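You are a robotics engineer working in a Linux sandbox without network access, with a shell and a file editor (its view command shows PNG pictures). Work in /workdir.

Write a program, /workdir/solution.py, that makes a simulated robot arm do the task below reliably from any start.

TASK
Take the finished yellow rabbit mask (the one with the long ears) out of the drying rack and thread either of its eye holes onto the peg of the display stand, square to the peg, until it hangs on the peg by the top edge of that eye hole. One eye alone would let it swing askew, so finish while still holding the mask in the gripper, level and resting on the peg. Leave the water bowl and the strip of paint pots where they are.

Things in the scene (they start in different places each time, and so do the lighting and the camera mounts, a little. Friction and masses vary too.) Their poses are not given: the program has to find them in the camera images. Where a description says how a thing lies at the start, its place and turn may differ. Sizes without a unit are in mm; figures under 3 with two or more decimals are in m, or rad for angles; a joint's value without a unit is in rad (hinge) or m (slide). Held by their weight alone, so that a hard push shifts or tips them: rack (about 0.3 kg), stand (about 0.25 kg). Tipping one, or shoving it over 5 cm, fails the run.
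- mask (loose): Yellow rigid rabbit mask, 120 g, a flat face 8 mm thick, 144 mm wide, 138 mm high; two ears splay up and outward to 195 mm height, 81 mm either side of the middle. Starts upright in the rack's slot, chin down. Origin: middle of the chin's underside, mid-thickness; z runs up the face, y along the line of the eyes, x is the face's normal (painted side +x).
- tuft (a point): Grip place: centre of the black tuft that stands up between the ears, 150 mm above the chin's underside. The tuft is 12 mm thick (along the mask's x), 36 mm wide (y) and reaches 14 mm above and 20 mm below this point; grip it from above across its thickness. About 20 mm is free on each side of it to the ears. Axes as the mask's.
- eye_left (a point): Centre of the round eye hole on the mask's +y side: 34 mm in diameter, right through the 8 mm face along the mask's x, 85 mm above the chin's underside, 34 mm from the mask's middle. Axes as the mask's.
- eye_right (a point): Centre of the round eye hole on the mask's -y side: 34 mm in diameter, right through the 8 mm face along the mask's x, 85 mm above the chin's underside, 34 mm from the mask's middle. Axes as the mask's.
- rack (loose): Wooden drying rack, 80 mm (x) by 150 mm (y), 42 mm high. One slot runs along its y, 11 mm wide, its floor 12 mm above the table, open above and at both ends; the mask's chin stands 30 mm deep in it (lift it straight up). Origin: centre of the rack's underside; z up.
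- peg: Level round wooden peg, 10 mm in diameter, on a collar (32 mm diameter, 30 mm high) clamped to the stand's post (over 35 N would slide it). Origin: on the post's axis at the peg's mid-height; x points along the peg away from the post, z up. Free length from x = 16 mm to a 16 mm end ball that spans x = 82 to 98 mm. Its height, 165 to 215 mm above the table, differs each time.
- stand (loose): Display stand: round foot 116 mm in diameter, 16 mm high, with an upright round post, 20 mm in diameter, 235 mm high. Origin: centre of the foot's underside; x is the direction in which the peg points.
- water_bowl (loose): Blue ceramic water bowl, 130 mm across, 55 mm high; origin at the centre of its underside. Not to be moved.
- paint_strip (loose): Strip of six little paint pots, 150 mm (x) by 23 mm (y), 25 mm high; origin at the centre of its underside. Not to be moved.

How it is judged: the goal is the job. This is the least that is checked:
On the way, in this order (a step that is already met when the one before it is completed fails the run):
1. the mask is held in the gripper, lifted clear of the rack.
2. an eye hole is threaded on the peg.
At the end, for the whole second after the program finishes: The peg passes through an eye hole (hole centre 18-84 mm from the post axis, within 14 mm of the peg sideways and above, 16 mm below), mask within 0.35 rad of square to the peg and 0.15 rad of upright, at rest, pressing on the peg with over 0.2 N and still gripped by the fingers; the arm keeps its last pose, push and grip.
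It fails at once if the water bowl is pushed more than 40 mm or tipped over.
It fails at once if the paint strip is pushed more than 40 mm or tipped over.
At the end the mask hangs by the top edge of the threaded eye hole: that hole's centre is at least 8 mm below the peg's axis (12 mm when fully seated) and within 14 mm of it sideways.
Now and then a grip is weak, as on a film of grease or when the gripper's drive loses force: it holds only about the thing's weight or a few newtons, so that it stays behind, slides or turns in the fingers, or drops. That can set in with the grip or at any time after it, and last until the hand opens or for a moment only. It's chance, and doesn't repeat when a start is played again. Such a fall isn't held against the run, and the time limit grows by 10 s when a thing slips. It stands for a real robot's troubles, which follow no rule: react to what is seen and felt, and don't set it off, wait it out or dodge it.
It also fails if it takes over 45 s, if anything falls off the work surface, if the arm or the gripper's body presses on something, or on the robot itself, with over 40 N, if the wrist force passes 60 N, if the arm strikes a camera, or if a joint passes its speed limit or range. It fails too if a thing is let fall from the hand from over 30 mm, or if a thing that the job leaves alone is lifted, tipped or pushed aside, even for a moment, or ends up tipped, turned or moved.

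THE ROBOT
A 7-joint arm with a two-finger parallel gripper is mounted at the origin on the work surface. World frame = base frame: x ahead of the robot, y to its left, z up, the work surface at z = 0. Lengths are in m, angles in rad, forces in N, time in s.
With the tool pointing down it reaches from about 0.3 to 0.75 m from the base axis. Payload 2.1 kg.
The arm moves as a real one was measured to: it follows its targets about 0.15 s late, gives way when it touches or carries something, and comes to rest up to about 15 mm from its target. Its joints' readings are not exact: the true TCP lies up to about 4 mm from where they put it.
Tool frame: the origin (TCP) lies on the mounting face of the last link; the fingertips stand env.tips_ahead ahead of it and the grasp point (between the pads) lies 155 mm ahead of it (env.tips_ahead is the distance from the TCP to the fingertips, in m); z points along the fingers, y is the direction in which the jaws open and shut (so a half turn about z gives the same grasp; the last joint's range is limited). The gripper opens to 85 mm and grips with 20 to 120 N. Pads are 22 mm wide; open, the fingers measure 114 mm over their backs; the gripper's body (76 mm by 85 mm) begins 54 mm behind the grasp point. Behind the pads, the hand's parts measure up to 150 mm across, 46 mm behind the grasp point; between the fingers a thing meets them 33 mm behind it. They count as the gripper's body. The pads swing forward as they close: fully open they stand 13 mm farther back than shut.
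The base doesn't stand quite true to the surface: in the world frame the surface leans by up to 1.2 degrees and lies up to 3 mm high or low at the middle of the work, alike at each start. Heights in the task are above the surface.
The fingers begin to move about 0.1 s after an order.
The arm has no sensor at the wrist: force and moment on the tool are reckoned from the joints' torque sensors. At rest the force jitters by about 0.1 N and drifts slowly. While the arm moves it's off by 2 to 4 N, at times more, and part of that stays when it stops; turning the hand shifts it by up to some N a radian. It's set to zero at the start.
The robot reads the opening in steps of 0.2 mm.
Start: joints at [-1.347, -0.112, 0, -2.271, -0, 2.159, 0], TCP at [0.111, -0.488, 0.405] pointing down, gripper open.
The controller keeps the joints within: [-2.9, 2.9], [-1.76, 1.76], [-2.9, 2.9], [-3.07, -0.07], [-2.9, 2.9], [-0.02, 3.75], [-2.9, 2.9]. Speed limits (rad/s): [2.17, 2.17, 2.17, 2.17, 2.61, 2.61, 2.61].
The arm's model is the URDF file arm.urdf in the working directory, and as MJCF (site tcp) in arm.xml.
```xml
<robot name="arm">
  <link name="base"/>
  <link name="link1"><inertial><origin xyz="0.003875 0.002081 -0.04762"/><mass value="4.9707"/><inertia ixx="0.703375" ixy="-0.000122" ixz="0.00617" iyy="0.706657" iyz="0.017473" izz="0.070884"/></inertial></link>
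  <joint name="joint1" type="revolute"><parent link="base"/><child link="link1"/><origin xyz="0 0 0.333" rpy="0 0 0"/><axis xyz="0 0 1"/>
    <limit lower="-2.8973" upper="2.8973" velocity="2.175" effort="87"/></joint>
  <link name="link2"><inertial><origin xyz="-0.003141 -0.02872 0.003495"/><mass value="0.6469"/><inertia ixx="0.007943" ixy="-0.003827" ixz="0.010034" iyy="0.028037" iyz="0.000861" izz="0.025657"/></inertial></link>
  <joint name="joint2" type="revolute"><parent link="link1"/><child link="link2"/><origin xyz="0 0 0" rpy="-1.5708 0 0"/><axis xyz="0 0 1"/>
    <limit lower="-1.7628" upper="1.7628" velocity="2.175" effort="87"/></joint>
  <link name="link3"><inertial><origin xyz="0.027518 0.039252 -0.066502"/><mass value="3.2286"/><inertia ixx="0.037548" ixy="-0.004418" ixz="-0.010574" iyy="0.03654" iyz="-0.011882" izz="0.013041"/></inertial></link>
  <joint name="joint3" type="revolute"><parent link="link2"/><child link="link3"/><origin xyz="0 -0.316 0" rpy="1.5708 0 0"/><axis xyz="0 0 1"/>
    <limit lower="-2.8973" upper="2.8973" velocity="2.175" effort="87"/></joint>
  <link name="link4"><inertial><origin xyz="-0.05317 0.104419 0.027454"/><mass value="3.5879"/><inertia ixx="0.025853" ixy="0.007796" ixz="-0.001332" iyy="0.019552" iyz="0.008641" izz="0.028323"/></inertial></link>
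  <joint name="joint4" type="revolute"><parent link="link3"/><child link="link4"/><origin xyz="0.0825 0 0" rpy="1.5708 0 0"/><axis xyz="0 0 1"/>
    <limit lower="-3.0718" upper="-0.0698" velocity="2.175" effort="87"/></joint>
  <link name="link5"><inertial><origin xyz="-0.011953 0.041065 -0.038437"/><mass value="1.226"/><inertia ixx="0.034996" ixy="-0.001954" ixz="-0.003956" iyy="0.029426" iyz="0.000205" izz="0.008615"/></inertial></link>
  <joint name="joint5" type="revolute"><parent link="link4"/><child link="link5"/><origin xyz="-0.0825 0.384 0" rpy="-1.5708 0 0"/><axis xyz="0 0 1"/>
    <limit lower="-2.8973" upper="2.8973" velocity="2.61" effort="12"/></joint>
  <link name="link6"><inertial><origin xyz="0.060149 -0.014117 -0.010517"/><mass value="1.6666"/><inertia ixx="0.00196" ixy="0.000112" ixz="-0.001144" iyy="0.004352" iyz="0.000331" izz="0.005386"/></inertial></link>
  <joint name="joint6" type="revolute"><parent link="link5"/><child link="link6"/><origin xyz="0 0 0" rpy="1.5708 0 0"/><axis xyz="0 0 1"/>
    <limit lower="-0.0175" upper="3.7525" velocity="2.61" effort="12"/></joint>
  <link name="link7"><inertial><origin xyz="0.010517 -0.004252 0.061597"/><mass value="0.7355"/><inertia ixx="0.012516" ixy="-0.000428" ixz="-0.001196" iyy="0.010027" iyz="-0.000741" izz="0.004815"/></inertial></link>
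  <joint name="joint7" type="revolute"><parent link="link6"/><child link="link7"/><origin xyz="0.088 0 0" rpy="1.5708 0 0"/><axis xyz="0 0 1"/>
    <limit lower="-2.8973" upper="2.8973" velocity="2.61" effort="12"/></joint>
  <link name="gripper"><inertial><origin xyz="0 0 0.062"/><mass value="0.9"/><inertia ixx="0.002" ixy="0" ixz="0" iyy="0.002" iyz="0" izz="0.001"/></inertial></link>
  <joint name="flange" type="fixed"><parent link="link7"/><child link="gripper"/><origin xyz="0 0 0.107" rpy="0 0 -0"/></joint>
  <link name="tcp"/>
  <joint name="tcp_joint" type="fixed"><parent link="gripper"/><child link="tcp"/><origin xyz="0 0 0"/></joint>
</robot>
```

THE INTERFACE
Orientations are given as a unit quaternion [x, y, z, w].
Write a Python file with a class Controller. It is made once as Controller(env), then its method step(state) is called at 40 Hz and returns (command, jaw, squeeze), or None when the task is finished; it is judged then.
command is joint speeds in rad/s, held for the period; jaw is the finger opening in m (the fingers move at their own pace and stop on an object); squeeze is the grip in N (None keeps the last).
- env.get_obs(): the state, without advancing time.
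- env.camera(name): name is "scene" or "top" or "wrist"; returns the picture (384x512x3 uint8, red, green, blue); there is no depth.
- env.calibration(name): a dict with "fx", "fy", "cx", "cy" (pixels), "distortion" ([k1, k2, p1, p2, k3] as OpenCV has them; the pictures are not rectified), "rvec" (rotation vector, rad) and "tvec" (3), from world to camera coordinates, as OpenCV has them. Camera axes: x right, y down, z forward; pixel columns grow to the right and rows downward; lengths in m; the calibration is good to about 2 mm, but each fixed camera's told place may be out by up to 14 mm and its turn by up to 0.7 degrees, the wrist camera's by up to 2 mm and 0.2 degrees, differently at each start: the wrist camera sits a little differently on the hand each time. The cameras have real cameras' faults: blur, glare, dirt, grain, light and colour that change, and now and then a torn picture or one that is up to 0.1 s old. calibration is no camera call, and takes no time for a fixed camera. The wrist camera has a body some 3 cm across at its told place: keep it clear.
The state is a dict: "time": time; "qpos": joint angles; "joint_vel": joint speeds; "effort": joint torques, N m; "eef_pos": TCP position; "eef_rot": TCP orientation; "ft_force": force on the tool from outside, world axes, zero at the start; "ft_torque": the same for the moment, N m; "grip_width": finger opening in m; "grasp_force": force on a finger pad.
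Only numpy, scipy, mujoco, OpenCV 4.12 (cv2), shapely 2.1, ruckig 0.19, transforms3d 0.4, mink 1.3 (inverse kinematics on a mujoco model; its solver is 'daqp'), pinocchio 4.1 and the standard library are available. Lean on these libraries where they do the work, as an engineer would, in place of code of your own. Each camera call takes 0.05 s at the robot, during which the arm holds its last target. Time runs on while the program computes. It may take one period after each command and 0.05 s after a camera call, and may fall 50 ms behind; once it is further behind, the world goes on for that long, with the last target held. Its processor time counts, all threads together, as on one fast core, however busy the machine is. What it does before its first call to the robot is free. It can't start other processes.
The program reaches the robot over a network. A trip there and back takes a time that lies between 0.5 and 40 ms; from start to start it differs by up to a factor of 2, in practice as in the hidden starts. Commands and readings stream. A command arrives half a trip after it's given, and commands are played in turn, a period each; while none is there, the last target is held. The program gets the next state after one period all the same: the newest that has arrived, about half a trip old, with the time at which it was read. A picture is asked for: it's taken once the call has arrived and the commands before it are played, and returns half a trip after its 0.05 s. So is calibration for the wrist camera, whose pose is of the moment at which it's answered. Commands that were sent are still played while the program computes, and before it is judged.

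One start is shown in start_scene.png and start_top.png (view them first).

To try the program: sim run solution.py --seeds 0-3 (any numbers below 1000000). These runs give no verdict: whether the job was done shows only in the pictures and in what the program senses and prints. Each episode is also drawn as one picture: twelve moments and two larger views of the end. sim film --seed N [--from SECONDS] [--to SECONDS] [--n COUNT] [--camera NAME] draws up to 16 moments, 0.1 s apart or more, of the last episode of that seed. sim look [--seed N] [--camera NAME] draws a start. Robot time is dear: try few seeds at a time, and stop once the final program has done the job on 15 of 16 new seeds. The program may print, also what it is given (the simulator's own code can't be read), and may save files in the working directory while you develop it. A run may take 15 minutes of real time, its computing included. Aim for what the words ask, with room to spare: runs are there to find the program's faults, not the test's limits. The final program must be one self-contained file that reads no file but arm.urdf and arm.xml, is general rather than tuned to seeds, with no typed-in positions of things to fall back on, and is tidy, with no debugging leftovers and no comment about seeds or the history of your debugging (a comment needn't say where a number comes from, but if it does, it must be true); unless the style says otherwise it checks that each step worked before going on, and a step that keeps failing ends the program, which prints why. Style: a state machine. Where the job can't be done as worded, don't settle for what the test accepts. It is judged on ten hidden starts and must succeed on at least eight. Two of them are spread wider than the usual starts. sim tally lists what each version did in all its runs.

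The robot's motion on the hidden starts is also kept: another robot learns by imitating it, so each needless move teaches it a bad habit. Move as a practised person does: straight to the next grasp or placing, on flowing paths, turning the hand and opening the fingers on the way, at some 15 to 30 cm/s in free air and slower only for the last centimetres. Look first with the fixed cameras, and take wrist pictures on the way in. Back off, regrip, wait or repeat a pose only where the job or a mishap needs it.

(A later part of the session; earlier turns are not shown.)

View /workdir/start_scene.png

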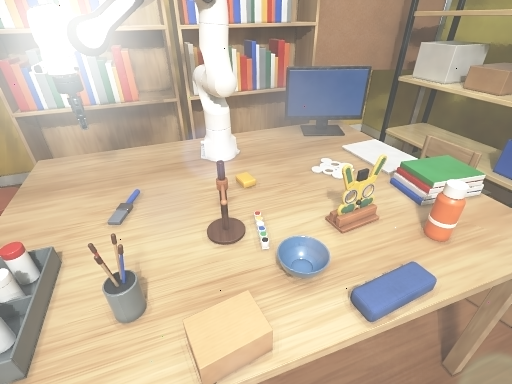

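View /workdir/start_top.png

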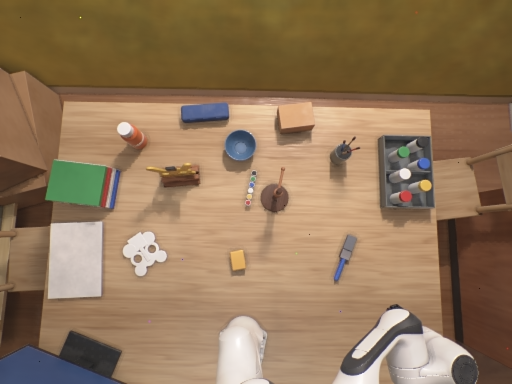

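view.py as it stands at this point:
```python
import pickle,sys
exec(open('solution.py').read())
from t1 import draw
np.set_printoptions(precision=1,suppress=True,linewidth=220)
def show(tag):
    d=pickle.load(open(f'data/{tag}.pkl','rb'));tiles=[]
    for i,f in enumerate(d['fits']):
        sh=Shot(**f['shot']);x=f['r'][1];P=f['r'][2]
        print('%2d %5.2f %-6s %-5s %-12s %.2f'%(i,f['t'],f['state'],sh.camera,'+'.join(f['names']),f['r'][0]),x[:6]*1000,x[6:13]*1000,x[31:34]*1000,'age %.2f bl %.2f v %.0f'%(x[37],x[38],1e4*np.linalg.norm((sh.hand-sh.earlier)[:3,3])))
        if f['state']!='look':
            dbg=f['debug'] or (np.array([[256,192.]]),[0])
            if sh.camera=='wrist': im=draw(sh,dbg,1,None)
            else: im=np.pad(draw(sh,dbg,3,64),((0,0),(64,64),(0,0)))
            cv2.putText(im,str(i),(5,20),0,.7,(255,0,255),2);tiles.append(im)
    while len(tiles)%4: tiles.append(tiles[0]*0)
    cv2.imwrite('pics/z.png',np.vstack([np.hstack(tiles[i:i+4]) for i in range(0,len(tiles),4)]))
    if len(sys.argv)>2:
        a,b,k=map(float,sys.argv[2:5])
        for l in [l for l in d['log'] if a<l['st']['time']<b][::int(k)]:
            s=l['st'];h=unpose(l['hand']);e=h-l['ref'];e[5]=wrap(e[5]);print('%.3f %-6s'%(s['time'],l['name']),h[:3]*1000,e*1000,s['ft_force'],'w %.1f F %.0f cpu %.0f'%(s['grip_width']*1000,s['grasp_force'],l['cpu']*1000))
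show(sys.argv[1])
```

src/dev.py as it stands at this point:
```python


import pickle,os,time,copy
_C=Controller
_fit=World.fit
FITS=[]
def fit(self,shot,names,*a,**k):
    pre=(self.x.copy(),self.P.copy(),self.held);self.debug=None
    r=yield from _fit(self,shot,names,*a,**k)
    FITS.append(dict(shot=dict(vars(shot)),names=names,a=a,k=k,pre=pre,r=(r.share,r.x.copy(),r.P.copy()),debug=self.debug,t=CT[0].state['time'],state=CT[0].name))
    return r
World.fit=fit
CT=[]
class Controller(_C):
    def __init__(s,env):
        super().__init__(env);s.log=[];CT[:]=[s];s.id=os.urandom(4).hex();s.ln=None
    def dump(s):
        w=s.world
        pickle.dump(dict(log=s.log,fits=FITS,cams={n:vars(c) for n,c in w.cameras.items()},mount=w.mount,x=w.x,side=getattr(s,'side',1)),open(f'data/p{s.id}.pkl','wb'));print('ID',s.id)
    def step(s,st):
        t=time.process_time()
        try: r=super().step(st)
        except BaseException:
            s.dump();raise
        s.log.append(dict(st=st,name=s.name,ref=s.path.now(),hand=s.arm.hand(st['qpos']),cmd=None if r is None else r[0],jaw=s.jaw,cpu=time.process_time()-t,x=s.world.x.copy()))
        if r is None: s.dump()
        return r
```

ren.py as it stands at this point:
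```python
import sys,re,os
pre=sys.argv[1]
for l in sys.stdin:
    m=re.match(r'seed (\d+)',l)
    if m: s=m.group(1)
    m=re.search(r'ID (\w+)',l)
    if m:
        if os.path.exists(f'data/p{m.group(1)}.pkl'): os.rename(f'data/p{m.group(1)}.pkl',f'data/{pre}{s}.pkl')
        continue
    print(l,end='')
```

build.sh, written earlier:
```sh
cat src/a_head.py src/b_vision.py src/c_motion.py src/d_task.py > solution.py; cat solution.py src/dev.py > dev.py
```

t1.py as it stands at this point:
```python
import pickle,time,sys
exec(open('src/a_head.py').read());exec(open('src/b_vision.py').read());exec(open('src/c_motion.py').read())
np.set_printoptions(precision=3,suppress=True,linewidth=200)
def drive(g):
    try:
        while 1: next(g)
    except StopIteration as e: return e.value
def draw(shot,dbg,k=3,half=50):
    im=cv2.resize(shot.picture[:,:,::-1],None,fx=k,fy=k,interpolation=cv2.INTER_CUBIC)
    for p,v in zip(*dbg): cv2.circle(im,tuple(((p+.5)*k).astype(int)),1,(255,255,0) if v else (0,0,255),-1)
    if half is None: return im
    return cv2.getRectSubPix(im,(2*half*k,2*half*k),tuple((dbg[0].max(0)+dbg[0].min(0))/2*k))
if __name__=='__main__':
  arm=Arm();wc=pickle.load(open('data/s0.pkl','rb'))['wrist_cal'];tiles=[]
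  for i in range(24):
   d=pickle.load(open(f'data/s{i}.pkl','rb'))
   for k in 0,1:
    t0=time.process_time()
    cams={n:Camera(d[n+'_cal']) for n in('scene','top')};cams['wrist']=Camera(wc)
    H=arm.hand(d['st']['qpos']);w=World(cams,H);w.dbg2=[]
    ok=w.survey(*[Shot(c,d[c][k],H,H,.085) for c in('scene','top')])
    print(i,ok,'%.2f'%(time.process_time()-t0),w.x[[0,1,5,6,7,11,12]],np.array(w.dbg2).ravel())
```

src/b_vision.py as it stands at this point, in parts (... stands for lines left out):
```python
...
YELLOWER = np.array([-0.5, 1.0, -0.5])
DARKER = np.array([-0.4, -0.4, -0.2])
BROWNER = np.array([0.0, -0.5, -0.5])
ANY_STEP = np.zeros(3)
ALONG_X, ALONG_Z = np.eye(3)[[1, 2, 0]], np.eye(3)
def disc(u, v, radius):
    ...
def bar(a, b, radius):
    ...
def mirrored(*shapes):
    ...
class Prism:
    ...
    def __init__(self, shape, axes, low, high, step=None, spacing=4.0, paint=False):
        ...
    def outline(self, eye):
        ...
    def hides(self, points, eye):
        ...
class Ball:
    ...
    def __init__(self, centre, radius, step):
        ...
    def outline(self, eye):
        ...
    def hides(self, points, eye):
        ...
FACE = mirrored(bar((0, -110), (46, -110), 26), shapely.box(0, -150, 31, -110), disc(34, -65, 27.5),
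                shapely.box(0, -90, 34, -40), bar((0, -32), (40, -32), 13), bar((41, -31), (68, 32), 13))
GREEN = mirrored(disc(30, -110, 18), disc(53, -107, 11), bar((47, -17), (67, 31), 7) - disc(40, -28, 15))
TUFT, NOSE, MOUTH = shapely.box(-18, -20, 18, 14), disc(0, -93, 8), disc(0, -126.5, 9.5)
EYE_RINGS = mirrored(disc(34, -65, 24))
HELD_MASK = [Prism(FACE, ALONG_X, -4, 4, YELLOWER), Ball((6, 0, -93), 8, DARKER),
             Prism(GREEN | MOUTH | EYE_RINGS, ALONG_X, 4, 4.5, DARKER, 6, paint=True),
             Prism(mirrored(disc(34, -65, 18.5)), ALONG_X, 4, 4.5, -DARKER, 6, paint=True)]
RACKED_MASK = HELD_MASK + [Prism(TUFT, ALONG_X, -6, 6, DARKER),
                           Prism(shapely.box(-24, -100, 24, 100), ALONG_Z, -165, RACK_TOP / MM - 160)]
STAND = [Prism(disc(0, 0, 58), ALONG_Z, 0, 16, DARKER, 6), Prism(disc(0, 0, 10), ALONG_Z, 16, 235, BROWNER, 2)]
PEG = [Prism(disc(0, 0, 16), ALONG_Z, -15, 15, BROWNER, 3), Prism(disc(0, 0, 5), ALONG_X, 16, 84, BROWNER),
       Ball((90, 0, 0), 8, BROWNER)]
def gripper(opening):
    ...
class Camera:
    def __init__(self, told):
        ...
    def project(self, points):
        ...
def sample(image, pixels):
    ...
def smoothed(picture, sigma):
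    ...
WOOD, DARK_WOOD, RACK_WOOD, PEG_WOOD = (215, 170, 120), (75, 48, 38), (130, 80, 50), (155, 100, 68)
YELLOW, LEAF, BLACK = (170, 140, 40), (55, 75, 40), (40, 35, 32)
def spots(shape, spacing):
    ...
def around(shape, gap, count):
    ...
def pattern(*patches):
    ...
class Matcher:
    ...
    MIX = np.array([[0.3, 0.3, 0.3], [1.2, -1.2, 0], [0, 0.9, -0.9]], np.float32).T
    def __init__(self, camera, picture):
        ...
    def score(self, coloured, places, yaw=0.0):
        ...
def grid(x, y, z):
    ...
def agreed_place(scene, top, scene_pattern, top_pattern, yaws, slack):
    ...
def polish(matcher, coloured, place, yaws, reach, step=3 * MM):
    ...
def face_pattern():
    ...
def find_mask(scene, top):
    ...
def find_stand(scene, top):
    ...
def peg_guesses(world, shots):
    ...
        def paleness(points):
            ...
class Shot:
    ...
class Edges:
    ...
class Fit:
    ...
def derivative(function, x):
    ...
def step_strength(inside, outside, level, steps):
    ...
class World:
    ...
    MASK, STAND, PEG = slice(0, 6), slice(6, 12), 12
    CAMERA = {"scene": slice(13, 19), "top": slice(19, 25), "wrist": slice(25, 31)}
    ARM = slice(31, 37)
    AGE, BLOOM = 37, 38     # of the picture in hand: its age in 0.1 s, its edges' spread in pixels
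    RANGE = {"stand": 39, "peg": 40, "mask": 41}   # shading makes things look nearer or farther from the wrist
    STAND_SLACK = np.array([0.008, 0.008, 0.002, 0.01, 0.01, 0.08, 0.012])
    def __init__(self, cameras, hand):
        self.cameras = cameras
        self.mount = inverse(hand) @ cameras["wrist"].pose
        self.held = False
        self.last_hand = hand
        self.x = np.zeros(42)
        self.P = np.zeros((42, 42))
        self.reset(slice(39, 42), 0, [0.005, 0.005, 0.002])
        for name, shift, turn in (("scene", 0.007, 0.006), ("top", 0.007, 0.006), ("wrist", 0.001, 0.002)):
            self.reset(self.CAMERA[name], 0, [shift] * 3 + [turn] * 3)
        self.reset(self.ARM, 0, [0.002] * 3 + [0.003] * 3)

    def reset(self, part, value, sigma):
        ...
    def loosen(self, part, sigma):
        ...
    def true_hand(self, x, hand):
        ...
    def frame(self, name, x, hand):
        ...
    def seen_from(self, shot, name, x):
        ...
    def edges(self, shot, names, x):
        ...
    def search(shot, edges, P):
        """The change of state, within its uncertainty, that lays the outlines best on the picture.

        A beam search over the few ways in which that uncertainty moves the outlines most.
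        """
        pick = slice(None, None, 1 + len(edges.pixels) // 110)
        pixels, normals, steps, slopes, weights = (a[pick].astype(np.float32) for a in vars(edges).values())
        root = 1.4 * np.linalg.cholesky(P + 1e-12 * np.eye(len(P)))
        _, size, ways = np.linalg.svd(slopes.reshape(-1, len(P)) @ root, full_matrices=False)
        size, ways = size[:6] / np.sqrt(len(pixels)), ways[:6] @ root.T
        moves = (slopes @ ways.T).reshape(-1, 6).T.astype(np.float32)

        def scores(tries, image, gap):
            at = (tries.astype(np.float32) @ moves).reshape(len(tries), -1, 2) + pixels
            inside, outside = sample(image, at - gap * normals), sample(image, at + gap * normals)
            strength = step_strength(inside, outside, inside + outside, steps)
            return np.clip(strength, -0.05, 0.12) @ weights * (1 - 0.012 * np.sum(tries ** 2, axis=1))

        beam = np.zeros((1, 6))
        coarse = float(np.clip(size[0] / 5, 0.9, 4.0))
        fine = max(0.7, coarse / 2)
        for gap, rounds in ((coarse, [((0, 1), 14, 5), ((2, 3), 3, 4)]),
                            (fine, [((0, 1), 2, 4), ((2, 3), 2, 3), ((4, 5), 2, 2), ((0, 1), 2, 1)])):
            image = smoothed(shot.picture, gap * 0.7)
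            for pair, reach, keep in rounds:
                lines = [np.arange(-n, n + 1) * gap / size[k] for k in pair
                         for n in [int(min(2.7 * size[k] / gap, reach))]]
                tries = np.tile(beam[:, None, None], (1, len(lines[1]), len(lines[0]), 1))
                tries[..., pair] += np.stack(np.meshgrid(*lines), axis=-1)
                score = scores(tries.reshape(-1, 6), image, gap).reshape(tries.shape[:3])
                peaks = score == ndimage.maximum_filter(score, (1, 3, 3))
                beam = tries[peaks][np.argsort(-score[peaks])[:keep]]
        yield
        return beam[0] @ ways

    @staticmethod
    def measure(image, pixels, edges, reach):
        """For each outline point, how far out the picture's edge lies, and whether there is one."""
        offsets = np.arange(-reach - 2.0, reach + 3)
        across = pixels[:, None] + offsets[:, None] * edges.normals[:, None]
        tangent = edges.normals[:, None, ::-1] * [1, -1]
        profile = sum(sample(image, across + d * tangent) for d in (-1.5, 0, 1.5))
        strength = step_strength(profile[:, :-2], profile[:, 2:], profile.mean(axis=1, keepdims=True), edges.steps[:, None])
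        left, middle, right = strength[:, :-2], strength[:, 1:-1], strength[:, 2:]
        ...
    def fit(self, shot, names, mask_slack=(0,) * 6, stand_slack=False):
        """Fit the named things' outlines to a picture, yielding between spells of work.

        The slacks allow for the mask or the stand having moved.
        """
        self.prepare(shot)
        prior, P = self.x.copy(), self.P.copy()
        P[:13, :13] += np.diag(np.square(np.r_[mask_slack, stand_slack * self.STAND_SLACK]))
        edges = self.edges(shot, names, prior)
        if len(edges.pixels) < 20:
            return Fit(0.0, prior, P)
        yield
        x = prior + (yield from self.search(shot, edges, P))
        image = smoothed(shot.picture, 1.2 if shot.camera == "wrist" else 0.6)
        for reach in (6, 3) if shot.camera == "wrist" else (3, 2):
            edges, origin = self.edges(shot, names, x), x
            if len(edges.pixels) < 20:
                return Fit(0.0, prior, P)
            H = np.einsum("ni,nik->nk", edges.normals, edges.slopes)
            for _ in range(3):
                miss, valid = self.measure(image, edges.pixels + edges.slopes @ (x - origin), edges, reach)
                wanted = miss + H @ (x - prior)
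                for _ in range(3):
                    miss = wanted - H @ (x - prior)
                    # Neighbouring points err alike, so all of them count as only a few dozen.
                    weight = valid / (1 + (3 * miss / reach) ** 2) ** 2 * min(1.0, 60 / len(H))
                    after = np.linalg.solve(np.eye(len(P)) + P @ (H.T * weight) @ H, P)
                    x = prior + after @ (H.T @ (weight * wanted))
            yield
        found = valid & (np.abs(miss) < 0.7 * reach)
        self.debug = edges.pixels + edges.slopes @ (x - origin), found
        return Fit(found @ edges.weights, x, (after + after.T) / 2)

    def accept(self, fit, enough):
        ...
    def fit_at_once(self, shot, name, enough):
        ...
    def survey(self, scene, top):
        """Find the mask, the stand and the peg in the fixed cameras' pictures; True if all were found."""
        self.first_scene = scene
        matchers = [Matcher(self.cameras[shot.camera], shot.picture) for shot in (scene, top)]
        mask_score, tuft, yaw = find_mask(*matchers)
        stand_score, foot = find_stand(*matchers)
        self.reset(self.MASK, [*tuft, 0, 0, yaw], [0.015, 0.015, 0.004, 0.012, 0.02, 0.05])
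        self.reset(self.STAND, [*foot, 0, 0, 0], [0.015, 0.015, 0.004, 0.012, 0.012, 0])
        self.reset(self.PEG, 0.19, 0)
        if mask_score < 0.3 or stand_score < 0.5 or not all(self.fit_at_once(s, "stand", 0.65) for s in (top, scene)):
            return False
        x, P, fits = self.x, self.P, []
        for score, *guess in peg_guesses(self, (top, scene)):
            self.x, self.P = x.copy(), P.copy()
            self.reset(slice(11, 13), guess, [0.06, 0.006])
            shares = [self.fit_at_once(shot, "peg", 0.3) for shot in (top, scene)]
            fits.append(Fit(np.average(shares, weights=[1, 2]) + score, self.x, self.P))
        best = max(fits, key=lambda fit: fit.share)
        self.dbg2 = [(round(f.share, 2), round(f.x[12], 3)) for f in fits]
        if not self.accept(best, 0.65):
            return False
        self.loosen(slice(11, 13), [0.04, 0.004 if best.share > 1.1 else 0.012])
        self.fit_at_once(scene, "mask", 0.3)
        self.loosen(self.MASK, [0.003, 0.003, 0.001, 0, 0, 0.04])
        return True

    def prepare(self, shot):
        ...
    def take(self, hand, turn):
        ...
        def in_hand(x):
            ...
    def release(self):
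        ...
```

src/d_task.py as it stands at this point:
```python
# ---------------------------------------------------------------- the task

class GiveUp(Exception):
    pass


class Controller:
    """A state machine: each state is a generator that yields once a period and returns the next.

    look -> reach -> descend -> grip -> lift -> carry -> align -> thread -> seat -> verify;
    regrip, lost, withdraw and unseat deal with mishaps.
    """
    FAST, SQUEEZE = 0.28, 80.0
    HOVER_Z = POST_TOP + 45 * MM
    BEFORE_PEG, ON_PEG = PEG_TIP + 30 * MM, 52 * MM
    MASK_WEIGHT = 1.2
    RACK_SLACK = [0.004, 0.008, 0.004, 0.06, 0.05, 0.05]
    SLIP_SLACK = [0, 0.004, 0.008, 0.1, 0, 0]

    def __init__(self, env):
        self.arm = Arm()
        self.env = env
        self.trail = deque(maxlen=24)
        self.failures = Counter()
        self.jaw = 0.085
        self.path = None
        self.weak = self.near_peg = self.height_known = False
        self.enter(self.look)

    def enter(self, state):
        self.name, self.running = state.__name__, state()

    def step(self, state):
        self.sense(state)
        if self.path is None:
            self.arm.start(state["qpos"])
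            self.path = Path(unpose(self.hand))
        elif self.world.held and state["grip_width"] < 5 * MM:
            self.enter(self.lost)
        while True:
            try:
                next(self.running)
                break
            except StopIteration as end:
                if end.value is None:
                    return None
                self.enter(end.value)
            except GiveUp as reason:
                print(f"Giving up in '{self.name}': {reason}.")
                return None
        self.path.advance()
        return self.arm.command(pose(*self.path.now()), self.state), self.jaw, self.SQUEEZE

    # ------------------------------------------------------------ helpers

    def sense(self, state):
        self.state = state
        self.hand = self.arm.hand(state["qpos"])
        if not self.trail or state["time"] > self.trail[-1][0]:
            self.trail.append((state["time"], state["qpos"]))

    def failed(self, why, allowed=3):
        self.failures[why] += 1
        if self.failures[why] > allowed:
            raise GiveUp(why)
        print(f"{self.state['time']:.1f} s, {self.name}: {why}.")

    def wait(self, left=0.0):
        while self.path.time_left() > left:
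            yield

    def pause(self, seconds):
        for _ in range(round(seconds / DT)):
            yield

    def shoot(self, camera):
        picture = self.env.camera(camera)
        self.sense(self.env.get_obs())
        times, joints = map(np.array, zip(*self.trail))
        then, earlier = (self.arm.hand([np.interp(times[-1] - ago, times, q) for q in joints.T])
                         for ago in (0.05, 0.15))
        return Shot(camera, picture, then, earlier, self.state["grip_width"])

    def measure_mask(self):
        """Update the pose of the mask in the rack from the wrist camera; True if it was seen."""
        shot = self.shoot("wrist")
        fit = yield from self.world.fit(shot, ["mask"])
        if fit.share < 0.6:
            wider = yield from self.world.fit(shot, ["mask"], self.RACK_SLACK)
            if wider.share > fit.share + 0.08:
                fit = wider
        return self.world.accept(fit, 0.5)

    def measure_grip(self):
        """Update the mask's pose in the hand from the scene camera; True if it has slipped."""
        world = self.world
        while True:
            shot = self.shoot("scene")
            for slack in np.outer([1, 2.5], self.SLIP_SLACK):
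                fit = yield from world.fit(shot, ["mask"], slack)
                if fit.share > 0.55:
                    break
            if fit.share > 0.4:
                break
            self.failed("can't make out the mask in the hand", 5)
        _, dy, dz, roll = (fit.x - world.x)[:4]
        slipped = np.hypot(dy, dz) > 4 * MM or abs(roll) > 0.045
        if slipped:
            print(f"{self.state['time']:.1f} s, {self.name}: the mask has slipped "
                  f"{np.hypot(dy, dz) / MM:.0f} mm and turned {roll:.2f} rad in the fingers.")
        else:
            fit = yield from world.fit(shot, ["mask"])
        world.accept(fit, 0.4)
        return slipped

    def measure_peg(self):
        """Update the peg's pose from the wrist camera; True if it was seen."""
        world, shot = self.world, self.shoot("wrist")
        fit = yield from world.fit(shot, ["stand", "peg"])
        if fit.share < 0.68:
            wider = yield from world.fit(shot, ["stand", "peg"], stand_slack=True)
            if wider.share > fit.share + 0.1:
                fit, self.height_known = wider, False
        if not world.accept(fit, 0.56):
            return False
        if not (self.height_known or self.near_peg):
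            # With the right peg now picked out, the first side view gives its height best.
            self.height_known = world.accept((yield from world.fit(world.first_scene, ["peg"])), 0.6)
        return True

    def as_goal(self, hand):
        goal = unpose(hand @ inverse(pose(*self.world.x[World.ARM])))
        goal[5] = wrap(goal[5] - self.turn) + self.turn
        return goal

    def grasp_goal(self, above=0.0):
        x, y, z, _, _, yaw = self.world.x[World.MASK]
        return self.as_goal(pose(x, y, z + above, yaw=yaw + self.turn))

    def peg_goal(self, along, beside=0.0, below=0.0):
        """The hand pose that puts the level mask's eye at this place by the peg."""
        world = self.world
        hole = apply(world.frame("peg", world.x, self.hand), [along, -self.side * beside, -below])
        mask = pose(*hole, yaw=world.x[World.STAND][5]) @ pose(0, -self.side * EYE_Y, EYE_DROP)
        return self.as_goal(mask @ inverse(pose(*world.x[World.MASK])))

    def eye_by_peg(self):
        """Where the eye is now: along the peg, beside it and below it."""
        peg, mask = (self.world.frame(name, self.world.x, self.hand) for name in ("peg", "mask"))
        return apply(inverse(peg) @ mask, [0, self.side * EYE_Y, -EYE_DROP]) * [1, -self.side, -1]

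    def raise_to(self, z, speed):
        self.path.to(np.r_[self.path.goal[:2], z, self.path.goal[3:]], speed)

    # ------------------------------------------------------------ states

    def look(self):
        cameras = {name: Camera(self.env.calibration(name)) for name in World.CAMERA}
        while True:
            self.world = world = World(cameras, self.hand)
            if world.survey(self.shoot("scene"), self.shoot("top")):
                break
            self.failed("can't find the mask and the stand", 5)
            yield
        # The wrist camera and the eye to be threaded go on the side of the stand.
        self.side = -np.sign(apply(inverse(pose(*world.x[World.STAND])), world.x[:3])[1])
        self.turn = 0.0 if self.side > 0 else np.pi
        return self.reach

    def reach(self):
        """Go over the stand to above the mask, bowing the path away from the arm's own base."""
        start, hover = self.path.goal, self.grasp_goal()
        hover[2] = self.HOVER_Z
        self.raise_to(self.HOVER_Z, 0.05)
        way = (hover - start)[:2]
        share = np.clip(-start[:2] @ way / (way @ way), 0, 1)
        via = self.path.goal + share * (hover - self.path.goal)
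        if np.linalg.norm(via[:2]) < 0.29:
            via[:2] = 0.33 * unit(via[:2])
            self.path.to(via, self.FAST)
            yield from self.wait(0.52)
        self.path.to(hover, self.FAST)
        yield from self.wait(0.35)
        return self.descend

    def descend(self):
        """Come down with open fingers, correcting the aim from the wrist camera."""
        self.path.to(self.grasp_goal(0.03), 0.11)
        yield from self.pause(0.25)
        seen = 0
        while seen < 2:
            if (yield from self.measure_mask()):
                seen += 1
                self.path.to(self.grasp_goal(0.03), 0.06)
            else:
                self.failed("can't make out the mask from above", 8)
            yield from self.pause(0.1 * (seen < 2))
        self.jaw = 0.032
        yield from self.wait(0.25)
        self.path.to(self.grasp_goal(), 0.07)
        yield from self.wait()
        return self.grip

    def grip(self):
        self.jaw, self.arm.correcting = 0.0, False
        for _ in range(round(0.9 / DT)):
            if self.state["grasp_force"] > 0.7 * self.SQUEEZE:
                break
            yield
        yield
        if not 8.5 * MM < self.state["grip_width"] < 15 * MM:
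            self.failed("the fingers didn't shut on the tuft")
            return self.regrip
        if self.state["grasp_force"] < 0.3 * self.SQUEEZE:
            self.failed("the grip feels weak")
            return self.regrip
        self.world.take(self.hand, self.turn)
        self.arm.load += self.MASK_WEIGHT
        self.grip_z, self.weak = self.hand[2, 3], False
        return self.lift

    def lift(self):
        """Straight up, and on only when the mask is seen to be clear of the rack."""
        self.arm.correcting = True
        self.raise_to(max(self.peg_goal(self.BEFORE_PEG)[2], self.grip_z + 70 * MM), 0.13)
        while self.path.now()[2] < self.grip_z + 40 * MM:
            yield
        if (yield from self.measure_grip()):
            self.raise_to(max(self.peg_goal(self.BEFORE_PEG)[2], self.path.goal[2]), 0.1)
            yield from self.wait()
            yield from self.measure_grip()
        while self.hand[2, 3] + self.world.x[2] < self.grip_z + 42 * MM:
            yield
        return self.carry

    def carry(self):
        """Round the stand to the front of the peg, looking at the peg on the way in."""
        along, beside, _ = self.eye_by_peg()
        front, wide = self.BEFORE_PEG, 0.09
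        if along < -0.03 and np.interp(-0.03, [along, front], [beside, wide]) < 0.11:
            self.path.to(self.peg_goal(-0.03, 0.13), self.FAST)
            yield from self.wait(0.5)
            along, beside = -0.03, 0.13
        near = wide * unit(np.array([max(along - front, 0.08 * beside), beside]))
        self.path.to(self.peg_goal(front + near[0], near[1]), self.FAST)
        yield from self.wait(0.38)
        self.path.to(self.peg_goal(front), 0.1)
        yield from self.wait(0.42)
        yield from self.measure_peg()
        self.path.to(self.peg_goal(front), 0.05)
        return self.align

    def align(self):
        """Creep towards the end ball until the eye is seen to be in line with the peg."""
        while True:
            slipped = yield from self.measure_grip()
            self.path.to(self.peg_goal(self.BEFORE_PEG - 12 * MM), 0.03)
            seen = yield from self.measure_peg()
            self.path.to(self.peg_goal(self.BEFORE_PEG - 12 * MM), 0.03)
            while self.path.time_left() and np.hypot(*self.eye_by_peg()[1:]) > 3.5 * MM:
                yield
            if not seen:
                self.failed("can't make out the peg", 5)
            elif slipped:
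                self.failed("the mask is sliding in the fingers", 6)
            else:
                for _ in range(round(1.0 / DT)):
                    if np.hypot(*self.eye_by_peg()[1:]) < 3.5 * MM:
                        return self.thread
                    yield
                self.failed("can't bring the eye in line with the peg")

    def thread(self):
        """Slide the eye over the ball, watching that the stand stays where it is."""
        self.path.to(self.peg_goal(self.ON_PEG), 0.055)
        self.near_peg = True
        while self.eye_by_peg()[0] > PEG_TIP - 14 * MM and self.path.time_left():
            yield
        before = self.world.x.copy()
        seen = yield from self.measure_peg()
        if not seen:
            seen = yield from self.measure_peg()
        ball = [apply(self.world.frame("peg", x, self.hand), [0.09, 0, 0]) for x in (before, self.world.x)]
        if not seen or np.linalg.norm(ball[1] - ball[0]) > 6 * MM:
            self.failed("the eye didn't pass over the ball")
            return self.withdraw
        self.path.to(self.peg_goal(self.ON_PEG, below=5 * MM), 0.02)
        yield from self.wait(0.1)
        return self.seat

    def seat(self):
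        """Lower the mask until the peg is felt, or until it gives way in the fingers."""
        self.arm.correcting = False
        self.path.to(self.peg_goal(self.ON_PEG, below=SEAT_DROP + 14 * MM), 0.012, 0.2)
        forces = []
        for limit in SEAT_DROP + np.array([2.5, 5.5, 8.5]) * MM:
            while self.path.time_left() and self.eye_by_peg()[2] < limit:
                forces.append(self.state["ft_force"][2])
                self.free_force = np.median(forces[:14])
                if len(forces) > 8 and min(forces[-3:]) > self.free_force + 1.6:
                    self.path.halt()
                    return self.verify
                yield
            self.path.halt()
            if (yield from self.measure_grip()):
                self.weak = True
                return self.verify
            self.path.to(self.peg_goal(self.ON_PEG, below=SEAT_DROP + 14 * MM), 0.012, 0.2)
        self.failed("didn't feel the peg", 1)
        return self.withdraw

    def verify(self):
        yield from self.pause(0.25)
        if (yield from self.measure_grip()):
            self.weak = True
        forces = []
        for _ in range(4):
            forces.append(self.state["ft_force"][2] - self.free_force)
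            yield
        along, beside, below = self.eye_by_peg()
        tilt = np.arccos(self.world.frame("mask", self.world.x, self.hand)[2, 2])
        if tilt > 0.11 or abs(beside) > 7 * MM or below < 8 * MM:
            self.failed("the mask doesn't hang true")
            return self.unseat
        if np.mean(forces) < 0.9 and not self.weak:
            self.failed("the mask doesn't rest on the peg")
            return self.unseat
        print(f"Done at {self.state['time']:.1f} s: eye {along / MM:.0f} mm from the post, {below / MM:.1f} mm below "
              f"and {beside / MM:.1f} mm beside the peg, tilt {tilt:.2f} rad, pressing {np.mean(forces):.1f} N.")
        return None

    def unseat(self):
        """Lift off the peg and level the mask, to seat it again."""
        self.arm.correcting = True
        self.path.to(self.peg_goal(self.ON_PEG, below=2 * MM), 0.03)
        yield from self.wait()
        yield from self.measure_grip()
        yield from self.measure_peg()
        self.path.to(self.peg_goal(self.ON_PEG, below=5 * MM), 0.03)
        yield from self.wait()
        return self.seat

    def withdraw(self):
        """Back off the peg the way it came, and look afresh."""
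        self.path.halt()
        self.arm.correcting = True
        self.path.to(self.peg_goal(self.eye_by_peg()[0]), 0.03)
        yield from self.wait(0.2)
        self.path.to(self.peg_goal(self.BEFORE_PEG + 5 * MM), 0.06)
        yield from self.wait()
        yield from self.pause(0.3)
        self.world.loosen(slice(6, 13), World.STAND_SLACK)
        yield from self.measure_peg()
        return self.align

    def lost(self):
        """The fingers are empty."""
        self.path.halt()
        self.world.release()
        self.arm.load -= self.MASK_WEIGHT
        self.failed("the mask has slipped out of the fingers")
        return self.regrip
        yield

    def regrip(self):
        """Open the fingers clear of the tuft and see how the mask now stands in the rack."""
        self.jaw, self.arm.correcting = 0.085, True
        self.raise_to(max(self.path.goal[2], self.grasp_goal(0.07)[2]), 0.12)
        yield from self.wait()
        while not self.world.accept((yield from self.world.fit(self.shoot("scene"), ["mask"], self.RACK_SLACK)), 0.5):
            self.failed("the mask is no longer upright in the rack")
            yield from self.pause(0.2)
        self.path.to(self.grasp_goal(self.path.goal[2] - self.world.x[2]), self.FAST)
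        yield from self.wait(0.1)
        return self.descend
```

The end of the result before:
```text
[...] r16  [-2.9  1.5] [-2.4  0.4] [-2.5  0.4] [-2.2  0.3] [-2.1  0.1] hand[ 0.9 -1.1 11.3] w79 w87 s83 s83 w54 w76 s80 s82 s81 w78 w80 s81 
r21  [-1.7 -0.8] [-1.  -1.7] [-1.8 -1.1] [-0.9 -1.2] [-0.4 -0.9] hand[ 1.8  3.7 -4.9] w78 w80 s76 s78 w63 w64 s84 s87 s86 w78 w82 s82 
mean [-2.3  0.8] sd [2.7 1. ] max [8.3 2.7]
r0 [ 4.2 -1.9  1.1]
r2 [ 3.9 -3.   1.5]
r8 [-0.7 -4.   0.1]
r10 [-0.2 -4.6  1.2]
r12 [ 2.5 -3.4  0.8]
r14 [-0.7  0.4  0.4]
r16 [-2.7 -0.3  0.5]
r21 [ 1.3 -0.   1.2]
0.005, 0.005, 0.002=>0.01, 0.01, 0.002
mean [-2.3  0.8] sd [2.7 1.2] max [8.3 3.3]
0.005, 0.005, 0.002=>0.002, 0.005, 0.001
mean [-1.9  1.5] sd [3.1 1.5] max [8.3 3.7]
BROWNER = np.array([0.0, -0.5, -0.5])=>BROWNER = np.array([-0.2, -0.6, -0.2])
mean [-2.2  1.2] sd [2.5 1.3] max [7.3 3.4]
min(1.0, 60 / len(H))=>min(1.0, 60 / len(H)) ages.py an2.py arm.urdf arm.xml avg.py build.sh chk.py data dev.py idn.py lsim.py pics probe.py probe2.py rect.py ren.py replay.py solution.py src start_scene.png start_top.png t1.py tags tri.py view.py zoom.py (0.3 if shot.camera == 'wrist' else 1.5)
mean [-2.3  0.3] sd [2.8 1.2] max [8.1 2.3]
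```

```bash
cd /workdir; export OMP_NUM_THREADS=1; python - <<'E'
s=open('src/b_vision.py').read()
s=s.replace("min(1.0, 60 / len(H))","min(1.0, (35 if shot.camera == \"wrist\" else 70) / len(H))")
s=s.replace("slice(39, 42), 0, [0.005, 0.005, 0.002]","slice(39, 42), 0, [0.004, 0.005, 0.002]")
open('src/b_vision.py','w').write(s)
E
sh build.sh; python replay.py r14; python view.py xr14 | sed -n 9,20p
```

View /workdir/pics/z.png

```text
r14  [-7.2  1.5] [-8.7  1.5] [-9.5  2.3] [-9.5  2.1] [-9.4  1.9] hand[10.2 -1.8  3.8] w54 w54 w60 s87 s86 w72 s98 s70 s73 w78 w71 s83 
mean [-9.5  2.3] sd [0. 0.] max [9.5 2.3]
 8  0.00 look   scene mask         0.87 [ 561.2 -265.6  162.     0.6    0.3  535.8] [586.4 129.9  -0.8   2.6  -0.1 175.6 202.9] [0. 0. 0.] age 0.05 bl -0.06 v 0
 9  2.87 descend wrist mask         0.54 [ 555.  -273.4  161.9    3.3   -9.1  548.8] [583.1 124.5   0.1   1.3   0.4 177.2 203.2] [ 1.1  0.6 -0.4] age -0.09 bl 0.05 v 87
10  2.87 descend wrist mask         0.54 [ 554.7 -274.   161.6  -12.9  -46.1  545.8] [584.3 127.6  -0.2   1.9   0.3 176.2 203. ] [ 0.6  0.1 -0.1] age -0.03 bl -0.03 v 87
11  3.17 descend wrist mask         0.61 [ 555.5 -273.   162.1    5.2  -18.7  552.4] [583.6 124.9   0.    1.5   0.2 177.2 203.2] [ 1.   0.6 -0.5] age -0.04 bl 0.36 v 70
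12  5.13 lift   scene mask         0.87 [-0.  11.6  2.9 18.2 -2.2 -0. ] [583.5 125.   -0.1   1.4   0.4 177.  203.1] [ 1.   0.6 -0.4] age 0.01 bl -0.00 v 168
13  5.13 lift   scene mask         0.87 [-0.  11.9  1.2  4.6 -2.5  0.7] [584.  124.8  -0.2   1.1   0.3 177.  203.1] [ 0.9  0.6 -0.4] age -0.07 bl 0.03 v 168
14  7.64 carry  wrist stand+peg    0.73 [ 0.  10.6 -1.3  1.4 -4.2 -1.3] [595.4 119.9   1.6   1.   -0.  156.5 201.2] [-1.9  1.3  0.1] age -0.18 bl 0.05 v 102
15  7.64 carry  scene peg          0.98 [ 0.  10.6 -1.5  1.1 -4.1 -1.4] [595.5 119.9   1.4   0.5   0.5 157.2 203. ] [-2.   1.3  0.3] age 0.05 bl -0.03 v 0
16  7.85 align  scene mask         0.70 [ 0.1 12.  -1.2 28.8 -4.1 -1.4] [595.4 119.8   1.4   0.5   0.6 157.1 202.9] [-2.1  1.4  0.3] age 0.01 bl -0.21 v 59
17  7.85 align  scene mask         0.74 [ 0.1 11.  -1.   3.3 -5.  -1.1] [595.1 119.4   1.4   0.6   1.  157.1 202.7] [-2.1  1.8  0.5] age -0.10 bl -0.09 v 59
18  8.18 align  wrist stand+peg    0.78 [ 0.  10.5 -1.5  2.6 -4.5 -1. ] [595.2 118.6   1.1   0.6   1.8 155.6 203.1] [-2.3  2.2  0.7] age 0.03 bl 0.10 v 35
19  9.22 thread wrist stand+peg    0.71 [ 0.  10.4 -1.9  2.3 -4.3 -0.9] [595.  118.5   0.8   0.3   2.1 155.7 203. ] [-2.3  2.3  1. ] age 0.11 bl 0.00 v 58
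```

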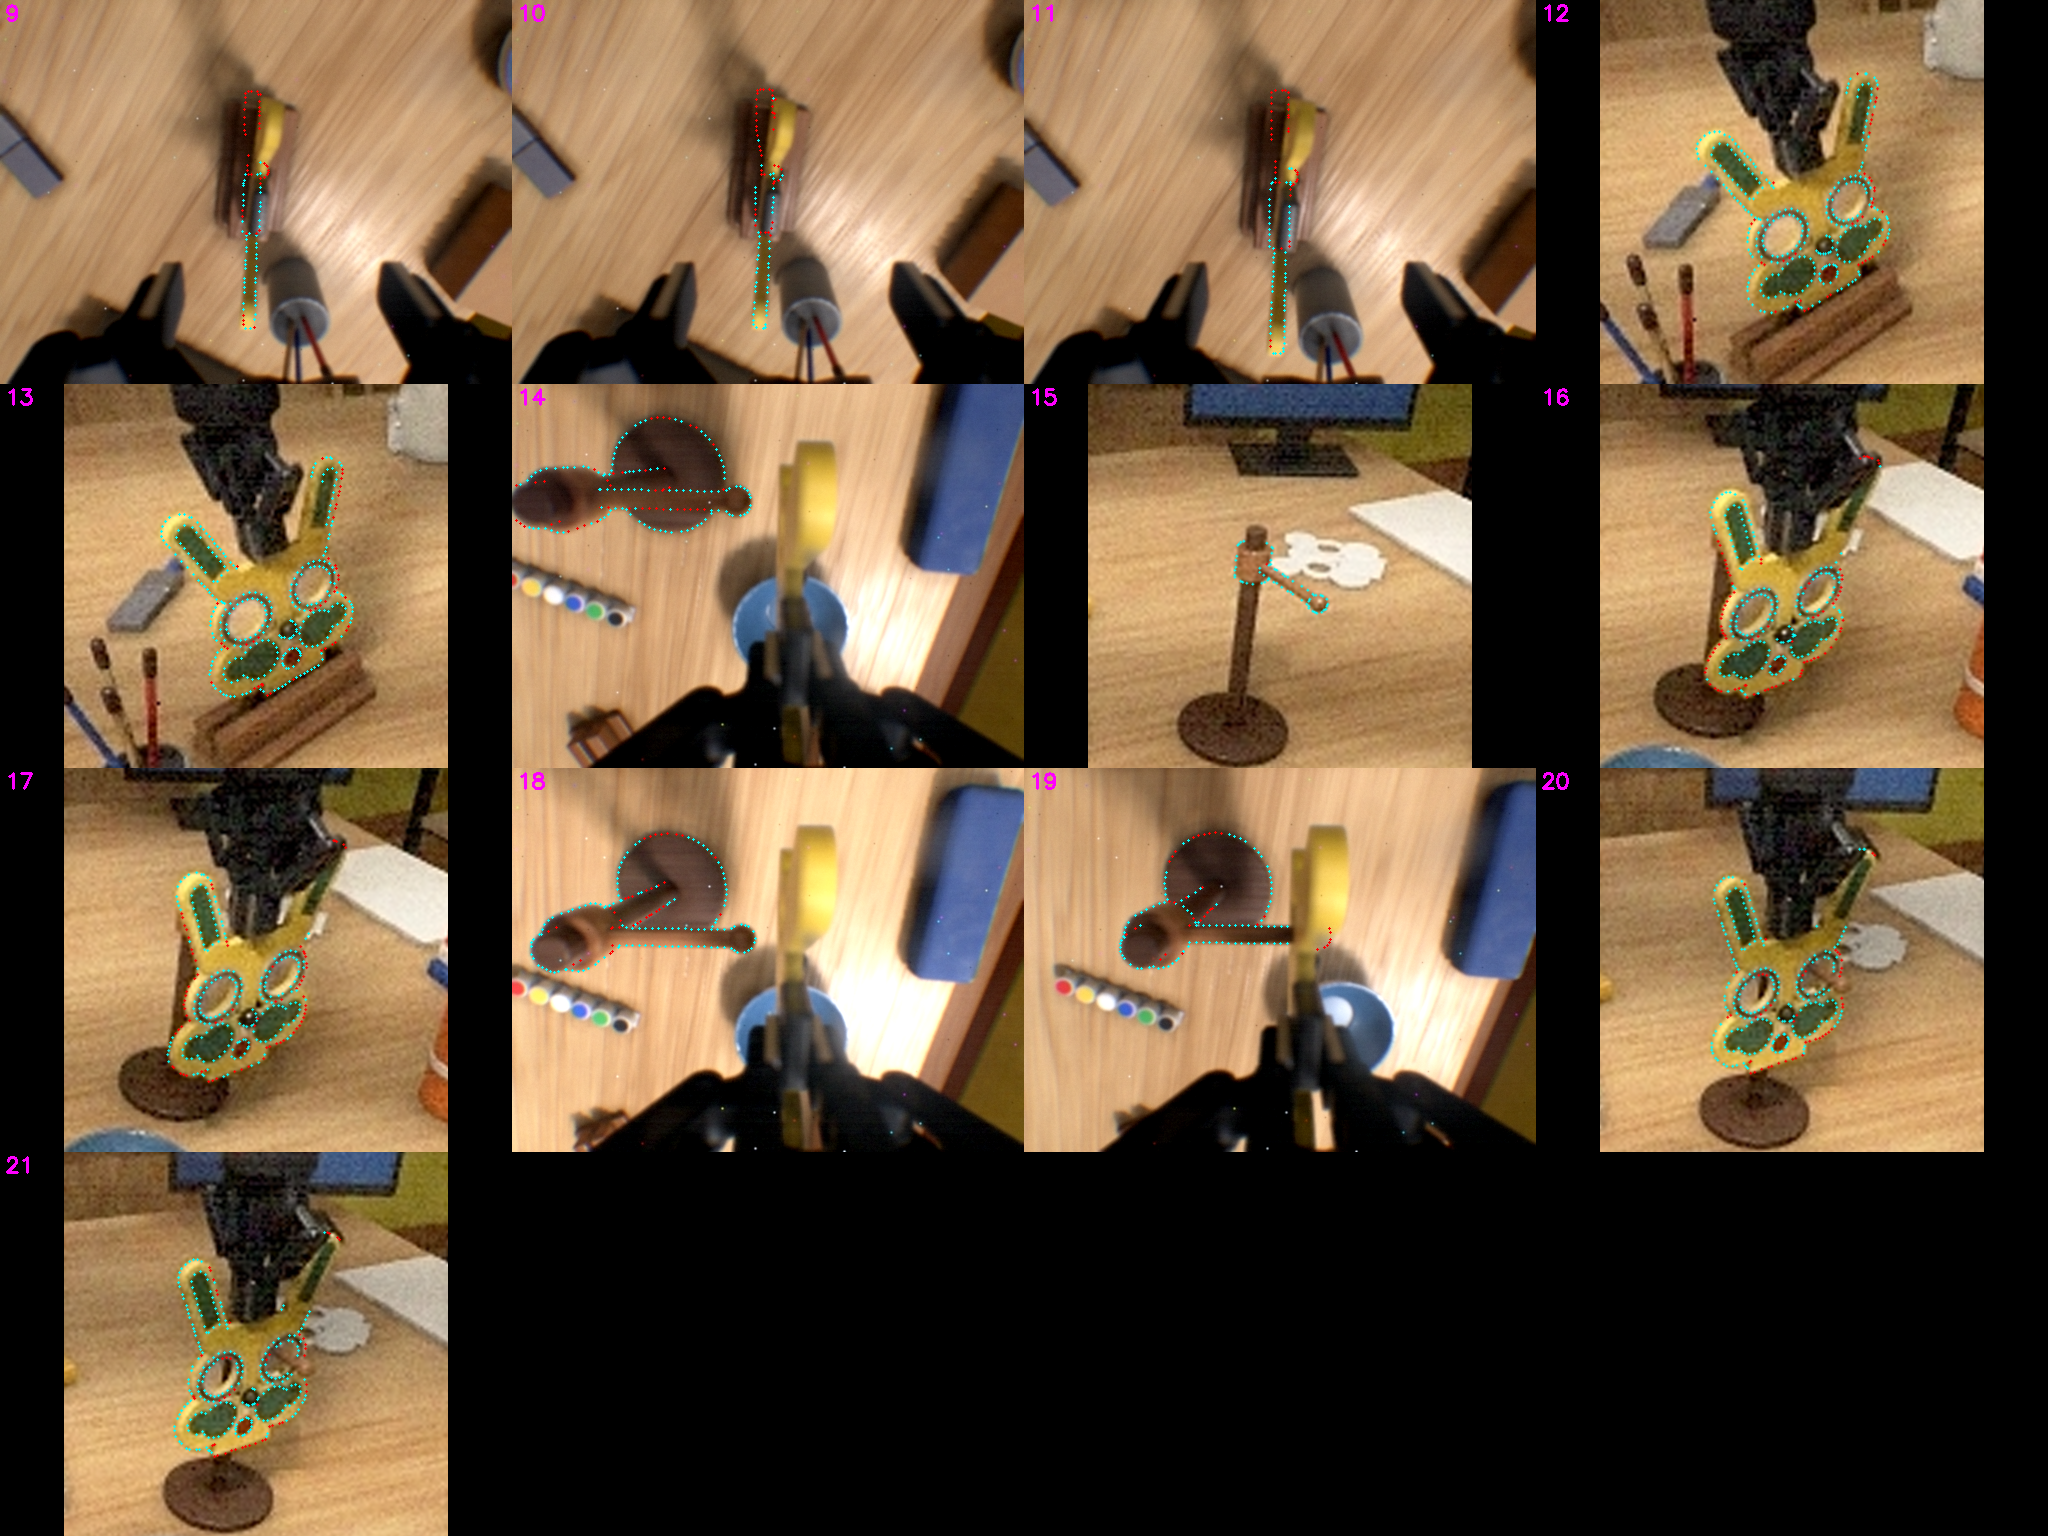

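```bash
cd /workdir; export OMP_NUM_THREADS=1; python - <<'E'
s=open('src/b_vision.py').read()
a=s.index("        beam = np.zeros((1, 6))");b=s.index("        return beam[0] @ ways")
s=s[:a]+'''        beam = np.zeros((1, 6))
        coarse = float(np.clip(size[0] / 4, 0.9, 4.5))
        fine = max(0.7, coarse / 2)
        for gap, rounds in ((coarse, [((0, 1, 2), 9, 6), ((2, 3, 4), 1, 4)]),
                            (fine, [((0, 1, 2), 1, 4), ((3, 4, 5), 1, 2), ((0, 1, 2), 1, 1)])):
            image = smoothed(shot.picture, gap * 0.7)
            for axes, reach, keep in rounds:
                lines = [np.arange(-n, n + 1) * gap / size[k] for k in axes
                         for n in [int(min(2.5 * size[k] / gap, reach))]]
                tries = np.tile(beam[:, None, None, None], (1, *map(len, lines), 1))
                tries[..., axes] += np.stack(np.meshgrid(*lines, indexing="ij"), axis=-1)
                score = []
                for batch in np.array_split(tries.reshape(-1, 6), 1 + tries.size // 12000):
                    if score:
                        yield
                    score.append(scores(batch, image, gap))
                score = np.concatenate(score).reshape(tries.shape[:-1])
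                peaks = score == ndimage.maximum_filter(score, (1, 3, 3, 3))
                beam = tries[peaks][np.argsort(-score[peaks])[:keep]]
        yield
'''+s[b:]
s=s.replace("np.clip(strength, -0.05, 0.12)","np.clip(strength, -0.05, 0.18)")
s=s.replace("[0.003, 0.003, 0.001, 0, 0, 0.04]","[0.003, 0.003, 0.001, 0, 0, 0.05]")
open('src/b_vision.py','w').write(s)
s=open('src/d_task.py').read()
s=s.replace("if fit.share < 0.6:\n            wider = yield from self.world.fit(shot, [\"mask\"]","if fit.share < 0.66:\n            wider = yield from self.world.fit(shot, [\"mask\"]").replace("return self.world.accept(fit, 0.5)","return self.world.accept(fit, 0.58)")
open('src/d_task.py','w').write(s)
E
sh build.sh; unset Q; python replay.py;  sim run dev.py --seeds 30-41 | python ren.py r | grep -v -e drawn -e printed
```

```text
r0   [0.3 2.7] [0.1 0.7] [-0.5  0.5] [-0.5  0.3] [-0.4  0. ] hand[-0.1 -0.5 -1.2] w78 w77 s57 s58 w63 w68 s93 s80 s80 w75 w70 s83 
r2   [-3.4 -0.1] [-1.2  0.6] [-1.2  0.5] [-0.8  0.5] [-0.1  0.9] hand[-0.1  2.4  0.1] w79 w72 s79 s81 w67 w75 s84 s88 s89 w65 w75 w63 
r8   [-0.5  1.8] [2.1 2.5] [1.2 3.4] [0.9 3. ] hand[-0.7  5.   0.9] w86 w80 s71 s67 w55 w57 s81 s80 w75 s90 w74 s79 
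r10  [-1.   3.1] [-0.6  1.1] [-1.1  1.5] [-0.8  1.5] [-0.4  1.5] hand[-0.3  4.2  2.8] w90 w86 s83 s83 w80 s71 s88 s88 w85 w81 s80 s81 
r12  [-5.7  0.4] [-5.2  1.5] [-4.6  0.9] [-4.9  1.1] [-4.9  1.2] hand[-0.1  1.5  2.5] w80 w80 s88 s87 w69 s78 s85 s84 w73 w73 s82 s82 
r14  [-5.6 -0.3] [-7.4 -0.1] [-7.9  0.4] [-7.8  0.2] [-7.9 -0. ] hand[ 7.8 -3.  10.1] w83 w75 s87 s85 w73 s98 s69 s71 w79 w72 s83 s83 
r16  [-2.8  1.3] [-2.4  0.3] [-3.4  1.1] [-3.1  1. ] [-3.   0.9] hand[2.7 0.3 6. ] w74 w87 s83 s82 w74 s75 s82 s81 w76 w79 s81 s82 
r21  [-3.   0.5] [-2.1 -0.2] [-1.5 -0.5] [-0.8 -0.9] [-0.5 -0.6] hand[ 1.7  3.8 -3.3] w69 w74 s75 s77 w68 s83 s86 s86 w66 w81 s84 w82 
mean [-2.4  1. ] sd [2.7 1.1] max [7.9 3.4]
seed 30: ran (15.04 s, 0.33 s of it while the program computed)
  peaks (forces smoothed over 0.04 s; joint_speed as a share of its limit): {'wrist_N': 3.08, 'joint_speed': 0.63}
    6.5 s, lift: the mask has slipped 3 mm and turned -0.10 rad in the fingers.
    Done at 13.7 s: eye 50 mm from the post, 13.5 mm below and 0.7 mm beside the peg, tilt 0.00 rad, pressing 2.6 N.
seed 31: ran (12.33 s, 0.28 s of it while the program computed)
  peaks (forces smoothed over 0.04 s; joint_speed as a share of its limit): {'wrist_N': 3.42, 'joint_speed': 0.43}
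    Done at 11.0 s: eye 51 mm from the post, 14.0 mm below and -1.2 mm beside the peg, tilt 0.00 rad, pressing 2.9 N.
seed 32: ran (12.72 s, 0.44 s of it while the program computed)
  peaks (forces smoothed over 0.04 s; joint_speed as a share of its limit): {'wrist_N': 2.93, 'joint_speed': 0.38}
    Done at 11.4 s: eye 51 mm from the post, 11.4 mm below and -0.3 mm beside the peg, tilt 0.00 rad, pressing 3.2 N.
seed 33: ran (12.63 s, 0.23 s of it while the program computed)
  peaks (forces smoothed over 0.04 s; joint_speed as a share of its limit): {'wrist_N': 3.33, 'joint_speed': 0.29}
    Done at 11.3 s: eye 51 mm from the post, 11.8 mm below and -0.7 mm beside the peg, tilt 0.00 rad, pressing 2.7 N.
seed 34: ran (13.96 s, 0.32 s of it while the program computed)
  peaks (forces smoothed over 0.04 s; joint_speed as a share of its limit): {'wrist_N': 3.15, 'joint_speed': 0.39}
    Done at 12.6 s: eye 51 mm from the post, 12.0 mm below and 0.1 mm beside the peg, tilt 0.00 rad, pressing 1.0 N.
seed 35: ran (13.02 s, 0.22 s of it while the program computed)
  peaks (forces smoothed over 0.04 s; joint_speed as a share of its limit): {'wrist_N': 3.29, 'joint_speed': 0.28}
    7.9 s, align: the mask has slipped 5 mm and turned -0.02 rad in the fingers.
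    8.5 s, align: the mask is sliding in the fingers.
    Done at 11.7 s: eye 52 mm from the post, 11.7 mm below and 1.0 mm beside the peg, tilt 0.00 rad, pressing 3.4 N.
seed 36: ran (13.21 s, 0.36 s of it while the program computed)
  peaks (forces smoothed over 0.04 s; joint_speed as a share of its limit): {'wrist_N': 3.02, 'joint_speed': 0.45}
    Done at 11.9 s: eye 51 mm from the post, 13.4 mm below and 0.1 mm beside the peg, tilt 0.00 rad, pressing 4.0 N.
seed 37: ran (12.53 s, 0.39 s of it while the program computed)
  peaks (forces smoothed over 0.04 s; joint_speed as a share of its limit): {'wrist_N': 2.85, 'joint_speed': 0.51}
    Done at 11.2 s: eye 50 mm from the post, 11.5 mm below and -0.7 mm beside the peg, tilt 0.00 rad, pressing 2.4 N.
seed 38: ran (14.5 s, 0.32 s of it while the program computed)
  peaks (forces smoothed over 0.04 s; joint_speed as a share of its limit): {'wrist_N': 3.19, 'joint_speed': 0.41}
    12.5 s, seat: the mask has slipped 2 mm and turned 0.07 rad in the fingers.
    Done at 13.2 s: eye 51 mm from the post, 13.8 mm below and -2.6 mm beside the peg, tilt 0.07 rad, pressing 0.0 N.
seed 39: ran (12.47 s, 0.23 s of it while the program computed)
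  peaks (forces smoothed over 0.04 s; joint_speed as a share of its limit): {'wrist_N': 3.46, 'joint_speed': 0.31}
    Done at 11.1 s: eye 51 mm from the post, 13.2 mm below and -0.9 mm beside the peg, tilt 0.00 rad, pressing 3.1 N.
seed 40: ran (12.2 s, 0.25 s of it while the program computed)
  peaks (forces smoothed over 0.04 s; joint_speed as a share of its limit): {'wrist_N': 2.92, 'joint_speed': 0.44}
    Done at 10.9 s: eye 51 mm from the post, 11.3 mm below and -0.6 mm beside the peg, tilt 0.00 rad, pressing 2.6 N.
seed 41: ran (14.92 s, 0.36 s of it while the program computed)
  peaks (forces smoothed over 0.04 s; joint_speed as a share of its limit): {'wrist_N': 3.3, 'joint_speed': 0.51}
    Done at 13.6 s: eye 51 mm from the post, 14.0 mm below and -0.1 mm beside the peg, tilt 0.00 rad, pressing 3.2 N.
12 run
```

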